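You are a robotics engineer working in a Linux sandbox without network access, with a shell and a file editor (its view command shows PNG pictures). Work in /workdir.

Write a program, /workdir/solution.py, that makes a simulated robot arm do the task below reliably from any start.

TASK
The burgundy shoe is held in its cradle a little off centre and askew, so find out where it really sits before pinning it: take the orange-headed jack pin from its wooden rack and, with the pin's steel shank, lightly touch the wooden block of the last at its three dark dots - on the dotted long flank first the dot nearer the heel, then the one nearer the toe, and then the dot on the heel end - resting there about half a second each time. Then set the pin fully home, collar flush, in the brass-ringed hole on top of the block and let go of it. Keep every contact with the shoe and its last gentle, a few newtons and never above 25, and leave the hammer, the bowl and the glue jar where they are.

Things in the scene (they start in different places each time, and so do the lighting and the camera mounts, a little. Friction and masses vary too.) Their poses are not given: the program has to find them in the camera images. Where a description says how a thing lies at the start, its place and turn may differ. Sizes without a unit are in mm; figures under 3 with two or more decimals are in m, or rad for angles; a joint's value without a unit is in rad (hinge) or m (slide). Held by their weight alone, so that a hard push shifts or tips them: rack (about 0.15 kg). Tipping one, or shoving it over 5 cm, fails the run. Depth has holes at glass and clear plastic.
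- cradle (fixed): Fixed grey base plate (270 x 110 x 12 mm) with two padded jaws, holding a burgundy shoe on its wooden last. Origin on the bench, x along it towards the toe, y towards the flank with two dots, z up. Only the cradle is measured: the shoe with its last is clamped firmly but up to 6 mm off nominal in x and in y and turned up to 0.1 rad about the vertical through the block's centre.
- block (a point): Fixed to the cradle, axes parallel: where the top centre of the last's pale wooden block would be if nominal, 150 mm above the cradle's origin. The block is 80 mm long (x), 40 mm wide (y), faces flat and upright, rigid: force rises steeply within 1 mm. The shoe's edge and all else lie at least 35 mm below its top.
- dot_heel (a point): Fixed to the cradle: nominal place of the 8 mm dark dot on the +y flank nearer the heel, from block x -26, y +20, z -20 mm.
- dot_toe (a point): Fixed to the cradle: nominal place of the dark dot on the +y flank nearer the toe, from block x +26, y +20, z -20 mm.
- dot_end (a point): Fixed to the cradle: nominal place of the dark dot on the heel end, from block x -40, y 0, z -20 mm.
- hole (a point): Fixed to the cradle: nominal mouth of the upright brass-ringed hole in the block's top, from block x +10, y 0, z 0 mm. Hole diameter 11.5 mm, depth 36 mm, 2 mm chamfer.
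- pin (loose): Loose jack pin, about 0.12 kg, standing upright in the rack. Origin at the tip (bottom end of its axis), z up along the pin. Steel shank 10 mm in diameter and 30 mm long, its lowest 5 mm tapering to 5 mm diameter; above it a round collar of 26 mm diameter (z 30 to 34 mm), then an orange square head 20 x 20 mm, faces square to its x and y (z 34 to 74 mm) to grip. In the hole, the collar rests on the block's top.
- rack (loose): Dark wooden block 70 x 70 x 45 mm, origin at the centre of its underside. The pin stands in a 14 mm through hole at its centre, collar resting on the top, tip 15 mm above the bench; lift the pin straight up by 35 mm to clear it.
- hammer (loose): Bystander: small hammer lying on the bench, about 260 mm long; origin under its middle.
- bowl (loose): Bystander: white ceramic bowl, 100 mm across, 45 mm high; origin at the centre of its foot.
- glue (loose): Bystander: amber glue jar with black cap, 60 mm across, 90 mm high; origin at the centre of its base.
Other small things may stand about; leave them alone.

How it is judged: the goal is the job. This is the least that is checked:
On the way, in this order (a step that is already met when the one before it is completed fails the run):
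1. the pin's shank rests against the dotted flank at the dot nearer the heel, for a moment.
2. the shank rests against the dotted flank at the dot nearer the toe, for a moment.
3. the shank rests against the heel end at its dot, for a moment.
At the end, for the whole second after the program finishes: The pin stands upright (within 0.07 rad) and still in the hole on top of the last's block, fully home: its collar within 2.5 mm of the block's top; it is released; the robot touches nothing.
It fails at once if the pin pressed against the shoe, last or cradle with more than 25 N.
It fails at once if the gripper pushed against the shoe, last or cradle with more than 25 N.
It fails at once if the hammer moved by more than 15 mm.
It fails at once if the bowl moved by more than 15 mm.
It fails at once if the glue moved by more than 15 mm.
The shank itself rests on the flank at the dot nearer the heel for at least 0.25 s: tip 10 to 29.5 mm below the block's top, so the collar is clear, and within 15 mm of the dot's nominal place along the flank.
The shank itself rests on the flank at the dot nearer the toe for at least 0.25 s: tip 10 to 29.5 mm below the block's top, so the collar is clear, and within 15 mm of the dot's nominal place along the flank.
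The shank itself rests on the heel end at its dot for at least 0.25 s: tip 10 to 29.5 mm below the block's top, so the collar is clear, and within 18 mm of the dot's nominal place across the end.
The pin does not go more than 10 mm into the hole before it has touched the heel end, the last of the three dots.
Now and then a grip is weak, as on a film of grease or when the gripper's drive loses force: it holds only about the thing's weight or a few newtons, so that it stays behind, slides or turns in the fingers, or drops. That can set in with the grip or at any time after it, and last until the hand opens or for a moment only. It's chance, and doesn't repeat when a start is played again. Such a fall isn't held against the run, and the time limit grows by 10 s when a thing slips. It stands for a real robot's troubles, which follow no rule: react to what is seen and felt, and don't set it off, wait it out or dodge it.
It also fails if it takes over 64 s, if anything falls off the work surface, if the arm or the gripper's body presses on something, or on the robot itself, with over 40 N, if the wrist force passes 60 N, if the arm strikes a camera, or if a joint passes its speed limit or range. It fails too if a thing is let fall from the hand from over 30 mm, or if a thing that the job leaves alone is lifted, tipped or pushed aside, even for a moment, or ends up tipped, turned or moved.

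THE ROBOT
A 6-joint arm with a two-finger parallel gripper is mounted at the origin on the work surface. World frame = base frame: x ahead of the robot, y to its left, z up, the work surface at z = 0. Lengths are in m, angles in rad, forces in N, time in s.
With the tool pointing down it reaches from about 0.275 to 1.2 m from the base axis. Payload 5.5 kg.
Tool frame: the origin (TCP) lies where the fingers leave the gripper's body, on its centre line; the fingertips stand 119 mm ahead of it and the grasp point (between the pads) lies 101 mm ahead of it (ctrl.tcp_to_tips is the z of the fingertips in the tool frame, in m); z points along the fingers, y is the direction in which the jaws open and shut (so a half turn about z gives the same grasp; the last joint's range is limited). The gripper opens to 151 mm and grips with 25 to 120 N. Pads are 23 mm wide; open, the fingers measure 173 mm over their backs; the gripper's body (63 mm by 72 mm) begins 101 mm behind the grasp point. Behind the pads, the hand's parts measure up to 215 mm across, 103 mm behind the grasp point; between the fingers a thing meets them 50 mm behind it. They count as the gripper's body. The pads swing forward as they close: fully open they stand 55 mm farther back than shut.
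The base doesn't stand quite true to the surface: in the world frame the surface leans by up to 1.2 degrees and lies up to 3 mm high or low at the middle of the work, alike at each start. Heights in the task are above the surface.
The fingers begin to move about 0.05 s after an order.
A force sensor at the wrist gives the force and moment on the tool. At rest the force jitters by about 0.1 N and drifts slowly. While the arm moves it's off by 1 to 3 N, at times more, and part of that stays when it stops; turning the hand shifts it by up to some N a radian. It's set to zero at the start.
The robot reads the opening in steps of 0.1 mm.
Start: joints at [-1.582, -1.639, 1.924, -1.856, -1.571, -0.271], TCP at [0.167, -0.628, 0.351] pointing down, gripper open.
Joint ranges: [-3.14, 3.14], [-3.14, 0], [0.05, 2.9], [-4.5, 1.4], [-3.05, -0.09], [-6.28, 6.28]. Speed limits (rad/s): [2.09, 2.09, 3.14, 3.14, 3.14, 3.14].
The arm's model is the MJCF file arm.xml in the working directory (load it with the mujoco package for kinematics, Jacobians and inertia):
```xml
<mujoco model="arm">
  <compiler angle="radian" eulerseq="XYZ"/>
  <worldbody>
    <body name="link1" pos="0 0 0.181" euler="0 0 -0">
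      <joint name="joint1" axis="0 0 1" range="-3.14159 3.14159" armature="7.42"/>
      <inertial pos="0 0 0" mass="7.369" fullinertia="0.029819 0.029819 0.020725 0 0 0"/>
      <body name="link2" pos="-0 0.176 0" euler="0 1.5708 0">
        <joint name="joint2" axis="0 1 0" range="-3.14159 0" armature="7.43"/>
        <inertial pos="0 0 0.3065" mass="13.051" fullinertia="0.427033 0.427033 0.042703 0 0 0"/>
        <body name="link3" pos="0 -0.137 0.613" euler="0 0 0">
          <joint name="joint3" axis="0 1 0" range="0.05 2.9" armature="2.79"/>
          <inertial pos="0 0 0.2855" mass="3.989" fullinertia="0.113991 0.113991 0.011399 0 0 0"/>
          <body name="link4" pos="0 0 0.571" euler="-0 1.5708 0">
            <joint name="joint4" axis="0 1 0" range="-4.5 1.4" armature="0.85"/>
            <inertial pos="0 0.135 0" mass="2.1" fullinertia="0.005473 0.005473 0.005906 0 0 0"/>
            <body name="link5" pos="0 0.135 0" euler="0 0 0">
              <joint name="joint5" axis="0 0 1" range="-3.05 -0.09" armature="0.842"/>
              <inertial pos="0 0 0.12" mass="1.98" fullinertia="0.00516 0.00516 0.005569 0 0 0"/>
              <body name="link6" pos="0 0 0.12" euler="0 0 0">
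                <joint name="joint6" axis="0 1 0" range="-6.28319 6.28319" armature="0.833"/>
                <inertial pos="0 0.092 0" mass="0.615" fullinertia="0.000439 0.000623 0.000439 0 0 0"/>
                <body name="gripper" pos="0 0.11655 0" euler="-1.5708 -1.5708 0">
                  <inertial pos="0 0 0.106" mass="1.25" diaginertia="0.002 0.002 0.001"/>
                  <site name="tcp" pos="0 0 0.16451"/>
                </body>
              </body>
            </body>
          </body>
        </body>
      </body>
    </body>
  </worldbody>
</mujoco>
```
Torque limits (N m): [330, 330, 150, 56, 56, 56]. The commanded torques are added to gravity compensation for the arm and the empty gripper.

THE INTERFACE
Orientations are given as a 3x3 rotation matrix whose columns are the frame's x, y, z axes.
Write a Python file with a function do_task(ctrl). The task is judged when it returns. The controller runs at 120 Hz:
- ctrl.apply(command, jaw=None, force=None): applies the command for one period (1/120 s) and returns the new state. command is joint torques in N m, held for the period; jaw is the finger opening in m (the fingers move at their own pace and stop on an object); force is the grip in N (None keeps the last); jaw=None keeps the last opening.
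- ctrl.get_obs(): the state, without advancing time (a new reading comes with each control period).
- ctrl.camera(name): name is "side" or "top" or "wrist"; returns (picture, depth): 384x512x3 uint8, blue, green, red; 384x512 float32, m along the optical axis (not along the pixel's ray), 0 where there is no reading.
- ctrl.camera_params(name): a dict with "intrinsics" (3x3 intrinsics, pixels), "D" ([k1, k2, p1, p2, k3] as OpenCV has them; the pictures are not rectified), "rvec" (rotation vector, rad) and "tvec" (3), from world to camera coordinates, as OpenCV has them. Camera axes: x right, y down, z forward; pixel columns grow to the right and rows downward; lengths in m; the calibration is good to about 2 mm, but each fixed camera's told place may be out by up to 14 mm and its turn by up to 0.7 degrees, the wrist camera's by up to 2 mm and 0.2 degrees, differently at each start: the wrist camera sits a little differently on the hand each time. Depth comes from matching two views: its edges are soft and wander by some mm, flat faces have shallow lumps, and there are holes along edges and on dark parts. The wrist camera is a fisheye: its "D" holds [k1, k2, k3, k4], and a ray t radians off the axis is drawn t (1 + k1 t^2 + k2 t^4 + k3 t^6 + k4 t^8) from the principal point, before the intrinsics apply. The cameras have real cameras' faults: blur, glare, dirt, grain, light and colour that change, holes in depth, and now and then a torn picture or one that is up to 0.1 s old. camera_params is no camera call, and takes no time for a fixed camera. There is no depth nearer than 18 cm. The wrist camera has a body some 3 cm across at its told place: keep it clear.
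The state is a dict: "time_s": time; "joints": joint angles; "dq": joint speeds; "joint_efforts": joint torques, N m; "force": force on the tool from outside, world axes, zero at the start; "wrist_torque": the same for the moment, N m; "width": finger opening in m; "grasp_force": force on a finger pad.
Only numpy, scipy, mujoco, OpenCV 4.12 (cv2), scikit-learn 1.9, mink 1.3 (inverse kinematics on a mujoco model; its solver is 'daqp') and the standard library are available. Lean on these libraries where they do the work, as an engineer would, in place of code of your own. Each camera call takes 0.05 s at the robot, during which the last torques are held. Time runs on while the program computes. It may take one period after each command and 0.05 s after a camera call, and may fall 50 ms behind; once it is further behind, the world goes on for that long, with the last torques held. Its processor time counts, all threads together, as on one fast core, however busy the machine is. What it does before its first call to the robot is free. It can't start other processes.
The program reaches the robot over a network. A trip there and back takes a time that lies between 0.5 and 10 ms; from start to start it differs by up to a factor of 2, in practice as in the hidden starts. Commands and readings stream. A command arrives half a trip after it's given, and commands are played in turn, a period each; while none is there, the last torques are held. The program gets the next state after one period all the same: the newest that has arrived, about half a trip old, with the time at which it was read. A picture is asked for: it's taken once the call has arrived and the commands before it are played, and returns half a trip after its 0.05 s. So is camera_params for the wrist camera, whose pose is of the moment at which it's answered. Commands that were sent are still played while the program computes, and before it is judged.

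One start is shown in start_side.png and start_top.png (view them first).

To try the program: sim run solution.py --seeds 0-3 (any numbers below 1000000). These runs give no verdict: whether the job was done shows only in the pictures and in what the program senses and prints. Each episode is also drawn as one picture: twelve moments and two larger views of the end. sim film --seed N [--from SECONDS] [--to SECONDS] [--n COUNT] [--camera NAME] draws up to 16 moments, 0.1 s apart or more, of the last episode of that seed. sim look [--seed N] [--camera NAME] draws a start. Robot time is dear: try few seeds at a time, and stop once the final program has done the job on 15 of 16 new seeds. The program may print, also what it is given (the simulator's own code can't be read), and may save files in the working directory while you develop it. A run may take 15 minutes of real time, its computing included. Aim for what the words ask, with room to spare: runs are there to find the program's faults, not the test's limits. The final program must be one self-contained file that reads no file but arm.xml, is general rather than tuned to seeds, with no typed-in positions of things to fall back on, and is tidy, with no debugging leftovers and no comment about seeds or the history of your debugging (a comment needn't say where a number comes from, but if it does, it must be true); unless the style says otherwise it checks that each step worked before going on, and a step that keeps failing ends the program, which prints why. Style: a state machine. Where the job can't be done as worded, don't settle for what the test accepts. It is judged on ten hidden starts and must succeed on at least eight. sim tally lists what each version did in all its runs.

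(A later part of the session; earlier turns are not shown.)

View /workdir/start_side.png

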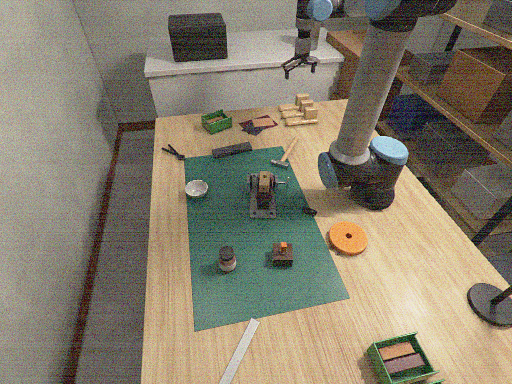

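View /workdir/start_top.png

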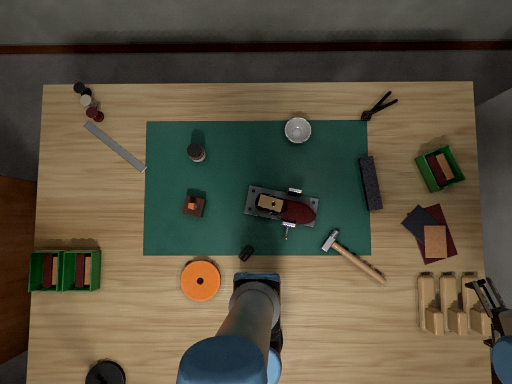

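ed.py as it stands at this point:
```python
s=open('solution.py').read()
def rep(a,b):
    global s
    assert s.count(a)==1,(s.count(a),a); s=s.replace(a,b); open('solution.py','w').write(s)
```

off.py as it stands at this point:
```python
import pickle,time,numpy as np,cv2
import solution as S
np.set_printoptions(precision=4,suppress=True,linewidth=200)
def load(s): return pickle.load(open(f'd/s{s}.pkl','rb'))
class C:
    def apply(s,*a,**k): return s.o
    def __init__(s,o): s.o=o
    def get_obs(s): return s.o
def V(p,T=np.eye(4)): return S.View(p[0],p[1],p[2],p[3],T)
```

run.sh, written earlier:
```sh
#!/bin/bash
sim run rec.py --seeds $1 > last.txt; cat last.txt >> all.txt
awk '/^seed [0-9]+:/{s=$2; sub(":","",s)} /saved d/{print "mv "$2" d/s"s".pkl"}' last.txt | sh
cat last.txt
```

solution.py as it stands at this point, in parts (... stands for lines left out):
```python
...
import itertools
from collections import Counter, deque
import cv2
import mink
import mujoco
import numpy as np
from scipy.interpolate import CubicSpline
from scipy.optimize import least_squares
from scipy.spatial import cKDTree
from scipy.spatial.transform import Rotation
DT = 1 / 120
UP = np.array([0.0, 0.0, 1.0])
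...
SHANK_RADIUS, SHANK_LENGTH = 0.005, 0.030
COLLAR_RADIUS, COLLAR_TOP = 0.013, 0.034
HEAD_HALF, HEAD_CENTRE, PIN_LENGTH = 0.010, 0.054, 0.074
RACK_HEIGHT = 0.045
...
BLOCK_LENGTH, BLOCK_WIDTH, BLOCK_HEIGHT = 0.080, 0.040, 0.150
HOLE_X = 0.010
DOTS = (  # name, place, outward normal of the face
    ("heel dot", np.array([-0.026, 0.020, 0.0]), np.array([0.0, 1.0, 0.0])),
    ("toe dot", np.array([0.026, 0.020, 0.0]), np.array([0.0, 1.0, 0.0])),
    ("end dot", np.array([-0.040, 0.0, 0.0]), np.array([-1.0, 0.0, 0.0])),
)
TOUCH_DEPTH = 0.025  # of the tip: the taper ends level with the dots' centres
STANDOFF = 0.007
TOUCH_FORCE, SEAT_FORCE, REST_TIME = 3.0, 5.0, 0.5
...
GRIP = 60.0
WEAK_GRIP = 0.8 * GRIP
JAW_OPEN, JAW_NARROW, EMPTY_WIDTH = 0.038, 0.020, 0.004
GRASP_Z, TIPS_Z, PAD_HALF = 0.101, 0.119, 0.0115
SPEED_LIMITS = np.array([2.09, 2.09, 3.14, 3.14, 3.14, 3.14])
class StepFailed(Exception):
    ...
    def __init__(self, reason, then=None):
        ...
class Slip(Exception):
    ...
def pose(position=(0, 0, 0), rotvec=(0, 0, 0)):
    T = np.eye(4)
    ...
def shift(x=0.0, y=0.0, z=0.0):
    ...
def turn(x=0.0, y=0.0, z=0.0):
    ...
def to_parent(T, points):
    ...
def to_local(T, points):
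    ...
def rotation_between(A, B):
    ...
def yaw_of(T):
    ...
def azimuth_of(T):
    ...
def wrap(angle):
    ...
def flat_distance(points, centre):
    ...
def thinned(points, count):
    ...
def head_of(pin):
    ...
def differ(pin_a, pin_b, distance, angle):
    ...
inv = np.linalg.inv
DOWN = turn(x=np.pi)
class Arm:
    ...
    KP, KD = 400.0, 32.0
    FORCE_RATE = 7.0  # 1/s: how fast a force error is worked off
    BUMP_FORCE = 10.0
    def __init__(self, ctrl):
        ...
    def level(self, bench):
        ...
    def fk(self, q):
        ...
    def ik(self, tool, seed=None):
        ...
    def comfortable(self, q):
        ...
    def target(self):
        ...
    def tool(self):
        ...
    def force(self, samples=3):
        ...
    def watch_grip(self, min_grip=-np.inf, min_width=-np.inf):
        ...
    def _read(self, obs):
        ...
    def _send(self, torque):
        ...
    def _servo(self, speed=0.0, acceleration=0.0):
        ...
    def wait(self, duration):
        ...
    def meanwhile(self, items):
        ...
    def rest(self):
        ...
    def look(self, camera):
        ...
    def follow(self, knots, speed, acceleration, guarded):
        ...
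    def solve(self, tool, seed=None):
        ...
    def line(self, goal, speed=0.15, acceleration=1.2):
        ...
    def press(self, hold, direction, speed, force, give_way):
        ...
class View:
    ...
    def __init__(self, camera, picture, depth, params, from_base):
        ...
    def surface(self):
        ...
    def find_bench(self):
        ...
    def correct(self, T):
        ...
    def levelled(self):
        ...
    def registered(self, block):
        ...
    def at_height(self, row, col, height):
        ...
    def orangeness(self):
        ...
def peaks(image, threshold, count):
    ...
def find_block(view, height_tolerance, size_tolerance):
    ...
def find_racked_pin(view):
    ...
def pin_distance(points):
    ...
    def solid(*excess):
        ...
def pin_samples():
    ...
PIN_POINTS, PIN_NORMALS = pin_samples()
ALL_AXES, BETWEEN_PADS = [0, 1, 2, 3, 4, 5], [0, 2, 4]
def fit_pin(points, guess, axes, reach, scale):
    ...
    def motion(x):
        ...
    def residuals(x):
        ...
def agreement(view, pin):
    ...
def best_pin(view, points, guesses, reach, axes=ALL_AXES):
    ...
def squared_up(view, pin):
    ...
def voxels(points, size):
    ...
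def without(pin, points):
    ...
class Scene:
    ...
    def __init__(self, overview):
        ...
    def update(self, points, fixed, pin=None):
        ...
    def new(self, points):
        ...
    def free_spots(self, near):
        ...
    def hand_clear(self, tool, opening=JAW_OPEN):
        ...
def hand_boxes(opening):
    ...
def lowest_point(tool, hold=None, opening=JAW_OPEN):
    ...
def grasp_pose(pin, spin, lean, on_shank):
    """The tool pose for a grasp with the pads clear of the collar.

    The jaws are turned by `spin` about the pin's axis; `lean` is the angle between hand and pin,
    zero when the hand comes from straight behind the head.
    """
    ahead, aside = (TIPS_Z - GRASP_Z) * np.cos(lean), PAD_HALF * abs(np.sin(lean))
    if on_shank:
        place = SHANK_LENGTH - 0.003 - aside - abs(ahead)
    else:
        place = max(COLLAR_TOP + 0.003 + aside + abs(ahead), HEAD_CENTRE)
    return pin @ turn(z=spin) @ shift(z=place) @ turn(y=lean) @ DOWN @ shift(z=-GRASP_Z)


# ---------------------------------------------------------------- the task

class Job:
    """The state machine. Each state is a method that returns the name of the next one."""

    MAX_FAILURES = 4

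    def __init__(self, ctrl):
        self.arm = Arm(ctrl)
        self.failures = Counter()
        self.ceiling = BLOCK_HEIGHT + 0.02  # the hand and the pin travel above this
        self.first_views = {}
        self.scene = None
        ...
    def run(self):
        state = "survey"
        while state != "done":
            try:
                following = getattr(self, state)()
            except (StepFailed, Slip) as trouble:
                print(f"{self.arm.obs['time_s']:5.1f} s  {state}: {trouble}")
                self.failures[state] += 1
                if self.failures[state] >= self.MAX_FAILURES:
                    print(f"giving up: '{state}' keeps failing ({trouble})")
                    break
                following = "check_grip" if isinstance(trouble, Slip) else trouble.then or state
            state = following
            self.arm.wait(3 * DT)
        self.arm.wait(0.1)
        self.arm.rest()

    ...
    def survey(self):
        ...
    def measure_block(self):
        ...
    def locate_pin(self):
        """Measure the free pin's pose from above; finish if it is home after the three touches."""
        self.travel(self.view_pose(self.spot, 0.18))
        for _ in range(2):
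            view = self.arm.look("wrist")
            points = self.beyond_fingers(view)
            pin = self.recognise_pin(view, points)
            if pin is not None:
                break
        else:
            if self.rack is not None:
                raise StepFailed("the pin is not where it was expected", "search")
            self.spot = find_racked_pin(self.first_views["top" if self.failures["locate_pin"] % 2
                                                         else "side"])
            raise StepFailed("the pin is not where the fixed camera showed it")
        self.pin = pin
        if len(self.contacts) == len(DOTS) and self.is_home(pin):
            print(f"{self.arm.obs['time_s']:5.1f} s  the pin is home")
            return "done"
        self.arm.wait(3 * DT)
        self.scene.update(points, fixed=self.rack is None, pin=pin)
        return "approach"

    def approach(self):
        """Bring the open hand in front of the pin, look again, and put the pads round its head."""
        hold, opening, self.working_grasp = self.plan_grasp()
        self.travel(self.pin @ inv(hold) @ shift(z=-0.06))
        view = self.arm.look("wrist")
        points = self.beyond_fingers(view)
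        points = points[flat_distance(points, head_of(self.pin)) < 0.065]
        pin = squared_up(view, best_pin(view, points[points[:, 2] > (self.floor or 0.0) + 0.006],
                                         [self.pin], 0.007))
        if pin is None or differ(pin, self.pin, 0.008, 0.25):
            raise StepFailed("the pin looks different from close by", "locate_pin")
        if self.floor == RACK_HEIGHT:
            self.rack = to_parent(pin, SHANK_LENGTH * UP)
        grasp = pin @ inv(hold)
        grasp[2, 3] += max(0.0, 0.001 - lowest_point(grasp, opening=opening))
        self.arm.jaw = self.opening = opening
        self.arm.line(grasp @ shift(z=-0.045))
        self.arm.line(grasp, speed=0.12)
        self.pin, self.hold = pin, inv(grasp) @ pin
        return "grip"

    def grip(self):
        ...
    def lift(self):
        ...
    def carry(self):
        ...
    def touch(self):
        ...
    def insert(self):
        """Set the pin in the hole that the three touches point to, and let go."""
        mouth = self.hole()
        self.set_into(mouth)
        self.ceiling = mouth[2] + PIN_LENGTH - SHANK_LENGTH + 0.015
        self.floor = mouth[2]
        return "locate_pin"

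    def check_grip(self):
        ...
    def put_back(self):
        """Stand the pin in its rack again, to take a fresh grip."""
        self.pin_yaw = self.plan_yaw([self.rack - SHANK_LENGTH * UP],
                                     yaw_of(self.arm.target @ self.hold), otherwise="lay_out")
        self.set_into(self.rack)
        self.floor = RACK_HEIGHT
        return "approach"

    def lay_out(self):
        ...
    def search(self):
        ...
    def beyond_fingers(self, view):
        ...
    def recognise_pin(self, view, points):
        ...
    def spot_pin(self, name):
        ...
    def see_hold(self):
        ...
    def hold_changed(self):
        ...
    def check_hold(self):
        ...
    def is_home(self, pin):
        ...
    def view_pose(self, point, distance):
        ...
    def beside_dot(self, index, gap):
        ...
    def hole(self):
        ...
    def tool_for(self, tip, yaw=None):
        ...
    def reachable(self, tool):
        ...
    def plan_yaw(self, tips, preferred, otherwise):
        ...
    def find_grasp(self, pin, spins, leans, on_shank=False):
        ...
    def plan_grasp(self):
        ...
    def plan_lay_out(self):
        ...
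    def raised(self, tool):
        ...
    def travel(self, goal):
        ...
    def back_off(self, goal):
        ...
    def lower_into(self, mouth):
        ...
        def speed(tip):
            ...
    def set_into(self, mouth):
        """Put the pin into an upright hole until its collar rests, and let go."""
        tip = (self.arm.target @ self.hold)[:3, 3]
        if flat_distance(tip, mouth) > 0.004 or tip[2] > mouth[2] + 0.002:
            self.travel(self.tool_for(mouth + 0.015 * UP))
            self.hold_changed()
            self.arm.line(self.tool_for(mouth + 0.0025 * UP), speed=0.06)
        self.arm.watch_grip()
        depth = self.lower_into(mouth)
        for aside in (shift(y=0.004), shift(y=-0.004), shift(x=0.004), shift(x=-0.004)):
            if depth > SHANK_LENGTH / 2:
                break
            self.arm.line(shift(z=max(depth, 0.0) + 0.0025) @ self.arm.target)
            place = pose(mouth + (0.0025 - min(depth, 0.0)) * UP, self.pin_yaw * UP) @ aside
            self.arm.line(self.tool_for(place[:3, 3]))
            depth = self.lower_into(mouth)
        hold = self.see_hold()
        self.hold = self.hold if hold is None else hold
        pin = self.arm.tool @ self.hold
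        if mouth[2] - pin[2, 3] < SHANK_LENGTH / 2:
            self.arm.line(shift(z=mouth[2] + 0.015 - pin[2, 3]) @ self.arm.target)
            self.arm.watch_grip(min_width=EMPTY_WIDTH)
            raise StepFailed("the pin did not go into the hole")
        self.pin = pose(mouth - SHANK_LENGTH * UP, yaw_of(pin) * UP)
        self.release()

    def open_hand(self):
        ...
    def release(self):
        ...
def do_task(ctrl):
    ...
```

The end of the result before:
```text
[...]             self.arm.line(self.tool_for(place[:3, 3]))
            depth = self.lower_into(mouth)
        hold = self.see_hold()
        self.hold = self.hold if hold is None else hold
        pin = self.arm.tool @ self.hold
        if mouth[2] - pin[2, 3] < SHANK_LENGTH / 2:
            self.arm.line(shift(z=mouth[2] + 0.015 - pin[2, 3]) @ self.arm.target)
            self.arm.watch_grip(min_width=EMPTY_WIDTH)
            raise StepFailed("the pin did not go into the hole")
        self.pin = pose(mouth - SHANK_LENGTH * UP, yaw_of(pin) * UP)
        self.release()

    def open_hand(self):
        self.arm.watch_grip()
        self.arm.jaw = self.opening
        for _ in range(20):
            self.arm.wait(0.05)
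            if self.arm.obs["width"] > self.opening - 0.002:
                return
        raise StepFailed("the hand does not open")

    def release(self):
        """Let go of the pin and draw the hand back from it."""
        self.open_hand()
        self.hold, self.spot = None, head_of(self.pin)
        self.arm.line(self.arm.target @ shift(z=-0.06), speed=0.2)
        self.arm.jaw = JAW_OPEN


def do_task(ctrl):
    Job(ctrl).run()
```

```bash
cd /workdir; python - <<'E'
from ed import rep
rep('''    MAX_FAILURES = 4
''','''    MAX_FAILURES = 4
    HOLDING_STATES = {"grip", "lift", "carry", "touch", "insert", "check_grip", "put_back", "lay_out"}
''')
rep('''            state = following
''','''            state = "locate_pin" if following in self.HOLDING_STATES and self.hold is None else following
''')
rep('''yaw_of(pin) * UP)
        self.release()
''','''yaw_of(pin) * UP)
''')
rep("until its collar rests, and let go.","until its collar rests.")
rep('''        self.floor = mouth[2]
''','''        self.floor = mouth[2]
        self.release()
''')
rep('''        self.floor = RACK_HEIGHT
        return "approach"''','''        self.floor = RACK_HEIGHT
        self.release()
        return "approach"''')
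rep('''        pin = squared_up(view, best_pin(view, points[points[:, 2] > (self.floor or 0.0) + 0.006],
                                         [self.pin], 0.007))
''','''        points = points[points[:, 2] > (self.floor or 0.0) + 0.006]
        pin = squared_up(view, best_pin(view, points, [self.pin], 0.007))
''')
rep('''            self.spot = find_racked_pin(self.first_views["top" if self.failures["locate_pin"] % 2
                                                         else "side"])
''','''            camera = "top" if self.failures["locate_pin"] % 2 else "side"
            self.spot = find_racked_pin(self.first_views[camera])
''')
E
echo drop 0.7 1.7 > inject; ./run.sh 37-39 | grep -v drawn; echo weak 0.7 1.4 > inject; ./run.sh 40-41 | grep -v drawn; python - <<'E'
from off import *
for s in range(37,42):
    L=load(s)['log']; F=np.array([np.linalg.norm(l[0]['force']) for l in L]); print(s,[(round(L[i][0]['time_s'],2),round(F[i])) for i in np.flatnonzero(F>10)][:40])
E
```

```text
seed 37: ran (34.67 s, 0.1 s of it while the program computed)
  peaks (forces smoothed over 0.04 s; joint_speed as a share of its limit): {'wrist_N': 4.8, 'joint_speed': 0.65}
  printed:
       INJECT drop at 7.3
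      7.6 s  carry: the grip gave way
     20.6 s  touched the heel dot with 2.8 N, -0.8 mm from where it was seen
     23.6 s  touched the toe dot with 2.9 N, -1.6 mm from where it was seen
     26.6 s  touched the end dot with 2.8 N, +1.9 mm from where it was seen
     33.0 s  the pin is home
    saved d/r8323186.pkl
seed 38: ran (35.53 s, 0.05 s of it while the program computed)
  peaks (forces smoothed over 0.04 s; joint_speed as a share of its limit): {'wrist_N': 6.47, 'joint_speed': 0.65}
  printed:
       INJECT drop at 8.1
      8.3 s  carry: the grip gave way
     21.5 s  touched the heel dot with 2.8 N, -1.3 mm from where it was seen
     24.4 s  touched the toe dot with 2.8 N, -1.3 mm from where it was seen
     27.6 s  touched the end dot with 2.8 N, +0.9 mm from where it was seen
     33.9 s  the pin is home
    saved d/r4835772.pkl
seed 39: ran (35.12 s, 0.07 s of it while the program computed)
  peaks (forces smoothed over 0.04 s; joint_speed as a share of its limit): {'wrist_N': 6.36, 'joint_speed': 0.65}
  printed:
       INJECT drop at 7.7
      7.9 s  carry: the grip gave way
     20.9 s  touched the heel dot with 2.8 N, -1.7 mm from where it was seen
     24.0 s  touched the toe dot with 2.9 N, -2.4 mm from where it was seen
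     27.1 s  touched the end dot with 2.7 N, +0.6 mm from where it was seen
     33.5 s  the pin is home
    saved d/r14723410.pkl
3 run
seed 40: ran (34.23 s, 0.06 s of it while the program computed)
  peaks (forces smoothed over 0.04 s; joint_speed as a share of its limit): {'wrist_N': 4.95, 'joint_speed': 0.64}
  printed:
       INJECT weak at 7.5
      7.7 s  carry: the grip gave way
     20.1 s  touched the heel dot with 2.9 N, +0.1 mm from where it was seen
     23.0 s  touched the toe dot with 2.9 N, -0.3 mm from where it was seen
     26.3 s  touched the end dot with 2.9 N, +0.0 mm from where it was seen
     32.6 s  the pin is home
    saved d/r10912979.pkl
seed 41: ran (34.02 s)
  peaks (forces smoothed over 0.04 s; joint_speed as a share of its limit): {'wrist_N': 5.56, 'joint_speed': 0.6}
  printed:
       INJECT weak at 7.5
      7.7 s  carry: the grip gave way
     19.8 s  touched the heel dot with 2.8 N, -1.0 mm from where it was seen
     22.9 s  touched the toe dot with 2.9 N, -2.0 mm from where it was seen
     26.1 s  touched the end dot with 2.8 N, +0.3 mm from where it was seen
     32.5 s  the pin is home
    saved d/r1018718.pkl
2 run
37 []
38 []
39 []
40 []
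41 []
```

```bash
cd /workdir; md5sum solution.py; sim run solution.py --seeds 1000-1007 | tee f1.txt | grep -v drawn; sim run solution.py --seeds 1008-1015 | tee f2.txt | grep -v drawn; python - <<'E'
import cv2,numpy as np,re
fs=re.findall(r'picture: (\S+)',open('f1.txt').read()+open('f2.txt').read())
T=[cv2.imread(f)[675:1125] for f in fs]
T=[np.hstack([t[20:300,170:450],t[100:380,730:1040]]) for t in T]
cv2.imwrite('m.png',np.vstack([np.hstack(T[i:i+4]) for i in range(0,16,4)]))
E
```

View /workdir/m.png

```text
026fac1f23877770d3d40a0422f0ed49  solution.py
seed 1000: ran (25.8 s)
  peaks (forces smoothed over 0.04 s; joint_speed as a share of its limit): {'wrist_N': 4.96, 'joint_speed': 0.63}
  printed:
     11.8 s  touched the heel dot with 2.9 N, -0.9 mm from where it was seen
     14.7 s  touched the toe dot with 2.9 N, -1.0 mm from where it was seen
     17.8 s  touched the end dot with 2.9 N, +0.9 mm from where it was seen
     24.3 s  the pin is home
seed 1001: ran (27.4 s)
  peaks (forces smoothed over 0.04 s; joint_speed as a share of its limit): {'wrist_N': 7.66, 'joint_speed': 0.65}
  printed:
      0.3 s  survey: the last's block is not to be seen
     13.2 s  touched the heel dot with 2.9 N, -2.1 mm from where it was seen
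     16.3 s  touched the toe dot with 2.9 N, -2.1 mm from where it was seen
     19.5 s  touched the end dot with 2.9 N, +0.5 mm from where it was seen
     25.9 s  the pin is home
seed 1002: ran (26.05 s)
  peaks (forces smoothed over 0.04 s; joint_speed as a share of its limit): {'wrist_N': 3.92, 'joint_speed': 0.65}
  printed:
     12.1 s  touched the heel dot with 2.9 N, -1.4 mm from where it was seen
     15.0 s  touched the toe dot with 2.7 N, -1.4 mm from where it was seen
     18.3 s  touched the end dot with 2.8 N, -0.1 mm from where it was seen
     24.5 s  the pin is home
seed 1003: ran (30.71 s)
  peaks (forces smoothed over 0.04 s; joint_speed as a share of its limit): {'wrist_N': 5.89, 'joint_speed': 0.65}
  printed:
      9.6 s  lift: the pin did not come along firmly (grip 3 N)
     16.7 s  touched the heel dot with 2.8 N, -1.1 mm from where it was seen
     19.6 s  touched the toe dot with 2.9 N, -0.9 mm from where it was seen
     22.8 s  touched the end dot with 2.8 N, +0.6 mm from where it was seen
     29.2 s  the pin is home
seed 1004: ran (30.34 s)
  peaks (forces smoothed over 0.04 s; joint_speed as a share of its limit): {'wrist_N': 6.69, 'joint_speed': 0.65}
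  printed:
      8.9 s  lift: the pin did not come along firmly (grip 27 N)
     16.1 s  touched the heel dot with 2.9 N, -1.0 mm from where it was seen
     19.1 s  touched the toe dot with 2.9 N, -1.7 mm from where it was seen
     22.4 s  touched the end dot with 2.9 N, -0.6 mm from where it was seen
     28.8 s  the pin is home
seed 1005: ran (25.97 s)
  peaks (forces smoothed over 0.04 s; joint_speed as a share of its limit): {'wrist_N': 4.25, 'joint_speed': 0.65}
  printed:
     11.9 s  touched the heel dot with 2.9 N, -1.9 mm from where it was seen
     14.9 s  touched the toe dot with 2.9 N, -2.0 mm from where it was seen
     18.0 s  touched the end dot with 2.8 N, +1.0 mm from where it was seen
     24.4 s  the pin is home
seed 1006: ran (26.44 s, 0.07 s of it while the program computed)
  peaks (forces smoothed over 0.04 s; joint_speed as a share of its limit): {'wrist_N': 4.42, 'joint_speed': 0.61}
  printed:
     12.3 s  touched the heel dot with 2.7 N, -1.4 mm from where it was seen
     15.2 s  touched the toe dot with 2.8 N, -0.7 mm from where it was seen
     18.4 s  touched the end dot with 2.8 N, +0.0 mm from where it was seen
     24.9 s  the pin is home
seed 1007: ran (26.05 s)
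  peaks (forces smoothed over 0.04 s; joint_speed as a share of its limit): {'wrist_N': 4.77, 'joint_speed': 0.61}
  printed:
     11.9 s  touched the heel dot with 2.9 N, -0.4 mm from where it was seen
     14.8 s  touched the toe dot with 2.7 N, -0.9 mm from where it was seen
     18.2 s  touched the end dot with 2.8 N, -0.8 mm from where it was seen
     24.5 s  the pin is home
8 run
seed 1008: ran (26.0 s)
  peaks (forces smoothed over 0.04 s; joint_speed as a share of its limit): {'wrist_N': 3.96, 'joint_speed': 0.65}
  printed:
     12.0 s  touched the heel dot with 2.9 N, +0.3 mm from where it was seen
     14.8 s  touched the toe dot with 3.0 N, -0.3 mm from where it was seen
     18.1 s  touched the end dot with 2.8 N, -0.4 mm from where it was seen
     24.5 s  the pin is home
seed 1009: ran (26.26 s)
  peaks (forces smoothed over 0.04 s; joint_speed as a share of its limit): {'wrist_N': 4.39, 'joint_speed': 0.65}
  printed:
     12.2 s  touched the heel dot with 2.8 N, -0.7 mm from where it was seen
     15.1 s  touched the toe dot with 2.9 N, -0.6 mm from where it was seen
     18.3 s  touched the end dot with 2.9 N, -0.0 mm from where it was seen
     24.7 s  the pin is home
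seed 1010: ran (26.56 s)
  peaks (forces smoothed over 0.04 s; joint_speed as a share of its limit): {'wrist_N': 5.43, 'joint_speed': 0.65}
  printed:
     12.4 s  touched the heel dot with 2.9 N, -1.9 mm from where it was seen
     15.4 s  touched the toe dot with 2.8 N, -1.7 mm from where it was seen
     18.5 s  touched the end dot with 2.8 N, +0.9 mm from where it was seen
     25.0 s  the pin is home
seed 1011: ran (26.2 s)
  peaks (forces smoothed over 0.04 s; joint_speed as a share of its limit): {'wrist_N': 4.28, 'joint_speed': 0.65}
  printed:
     12.1 s  touched the heel dot with 2.8 N, -1.1 mm from where it was seen
     15.0 s  touched the toe dot with 2.9 N, -0.4 mm from where it was seen
     18.2 s  touched the end dot with 2.9 N, +0.2 mm from where it was seen
     24.7 s  the pin is home
seed 1012: ran (25.72 s)
  peaks (forces smoothed over 0.04 s; joint_speed as a share of its limit): {'wrist_N': 4.5, 'joint_speed': 0.65}
  printed:
     11.8 s  touched the heel dot with 2.9 N, +0.8 mm from where it was seen
     14.5 s  touched the toe dot with 2.9 N, +0.6 mm from where it was seen
     17.8 s  touched the end dot with 2.9 N, -0.3 mm from where it was seen
     24.2 s  the pin is home
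seed 1013: ran (26.5 s)
  peaks (forces smoothed over 0.04 s; joint_speed as a share of its limit): {'wrist_N': 5.25, 'joint_speed': 0.65}
  printed:
     12.5 s  touched the heel dot with 2.9 N, -0.6 mm from where it was seen
     15.3 s  touched the toe dot with 2.9 N, +0.1 mm from where it was seen
     18.5 s  touched the end dot with 2.8 N, -0.2 mm from where it was seen
     25.0 s  the pin is home
seed 1014: ran (26.36 s, 0.07 s of it while the program computed)
  peaks (forces smoothed over 0.04 s; joint_speed as a share of its limit): {'wrist_N': 4.43, 'joint_speed': 0.65}
  printed:
     12.3 s  touched the heel dot with 2.8 N, -0.5 mm from where it was seen
     15.3 s  touched the toe dot with 2.8 N, -1.1 mm from where it was seen
     18.4 s  touched the end dot with 2.9 N, +0.7 mm from where it was seen
     24.8 s  the pin is home
seed 1015: ran (26.26 s)
  peaks (forces smoothed over 0.04 s; joint_speed as a share of its limit): {'wrist_N': 5.86, 'joint_speed': 0.59}
  printed:
     11.9 s  touched the heel dot with 2.9 N, -3.0 mm from where it was seen
     15.1 s  touched the toe dot with 2.9 N, -3.3 mm from where it was seen
     18.3 s  touched the end dot with 2.8 N, +0.1 mm from where it was seen
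     24.7 s  the pin is home
8 run
```

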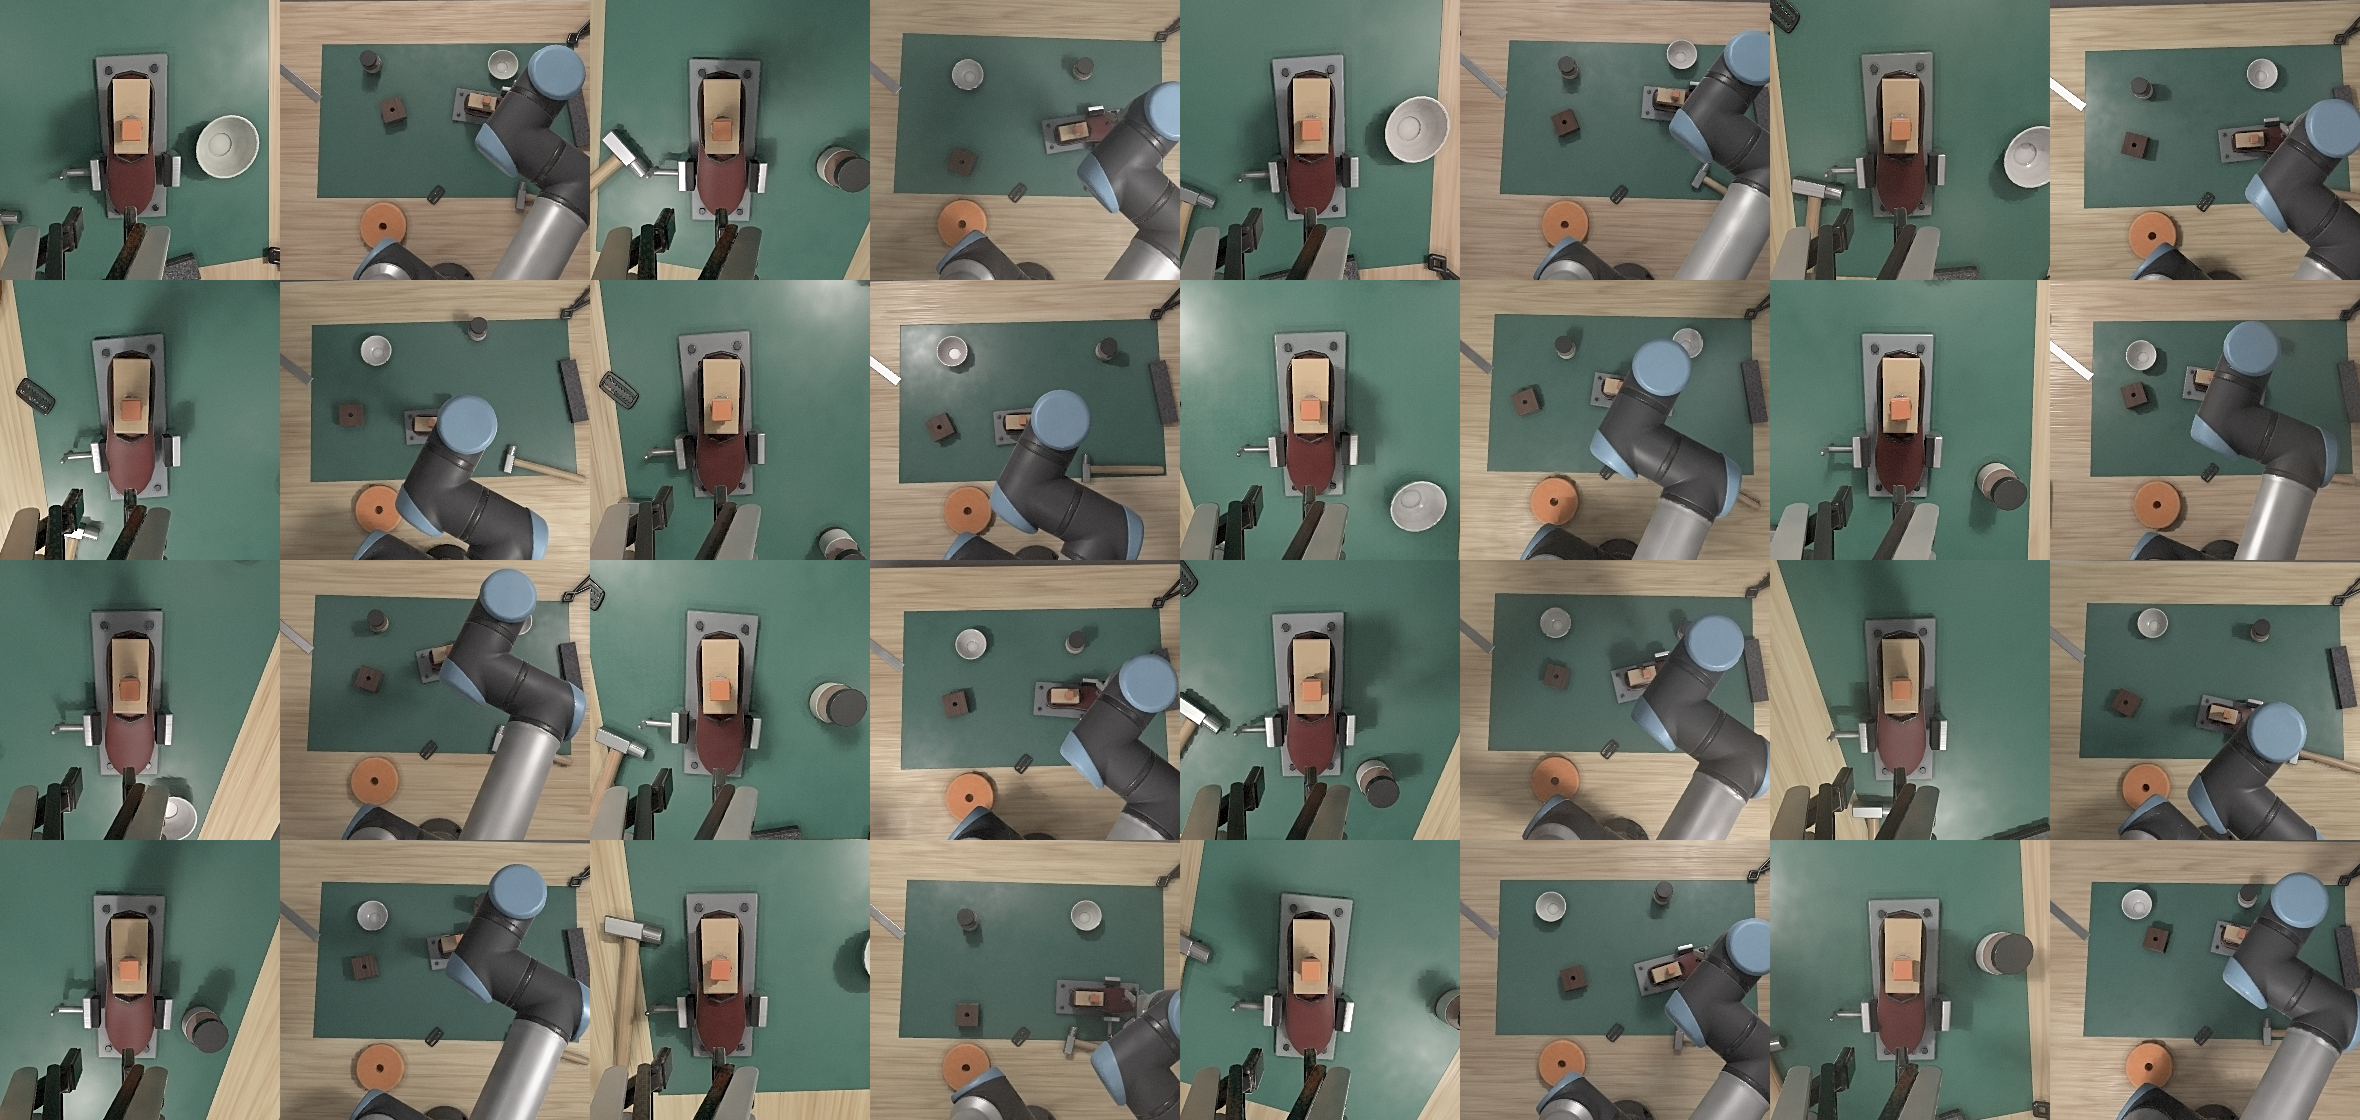

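```bash
cd /workdir; sim tally solution.py | tail -8; mkdir -p dev; mv base.py ed.py ex1.py full.py off.py rec.py run.sh show.py t?.py vis.py which inject *.txt m*.png dev/; rm -rf d __pycache__; md5sum solution.py; grep -niE "seed [0-9]|debug|open\(" solution.py; ls
```

```text
version 1, ex1.py: 1 runs, on seeds 0; peak wrist force 2 N, highest fall 0 mm, largest shift of a thing to be left alone 0 mm
version 2, rec.py: 14 runs, on seeds 0-9; peak wrist force 12 N, highest fall 4 mm, largest shift of a thing to be left alone 5 mm
version 3, rec.py: 10 runs, on seeds 10-19; peak wrist force 60 N, highest fall 197 mm, largest shift of a thing to be left alone 3 mm
version 4, rec.py: 22 runs, on seeds 20-41; peak wrist force 22 N, highest fall 123 mm, largest shift of a thing to be left alone 17 mm
version 5, solution.py as it stands: 16 runs, on seeds 1000-1015; peak wrist force 8 N, highest fall 0 mm, largest shift of a thing to be left alone 1 mm
026fac1f23877770d3d40a0422f0ed49  solution.py
arm.xml
dev
pics
solution.py
start_side.png
start_top.png
```

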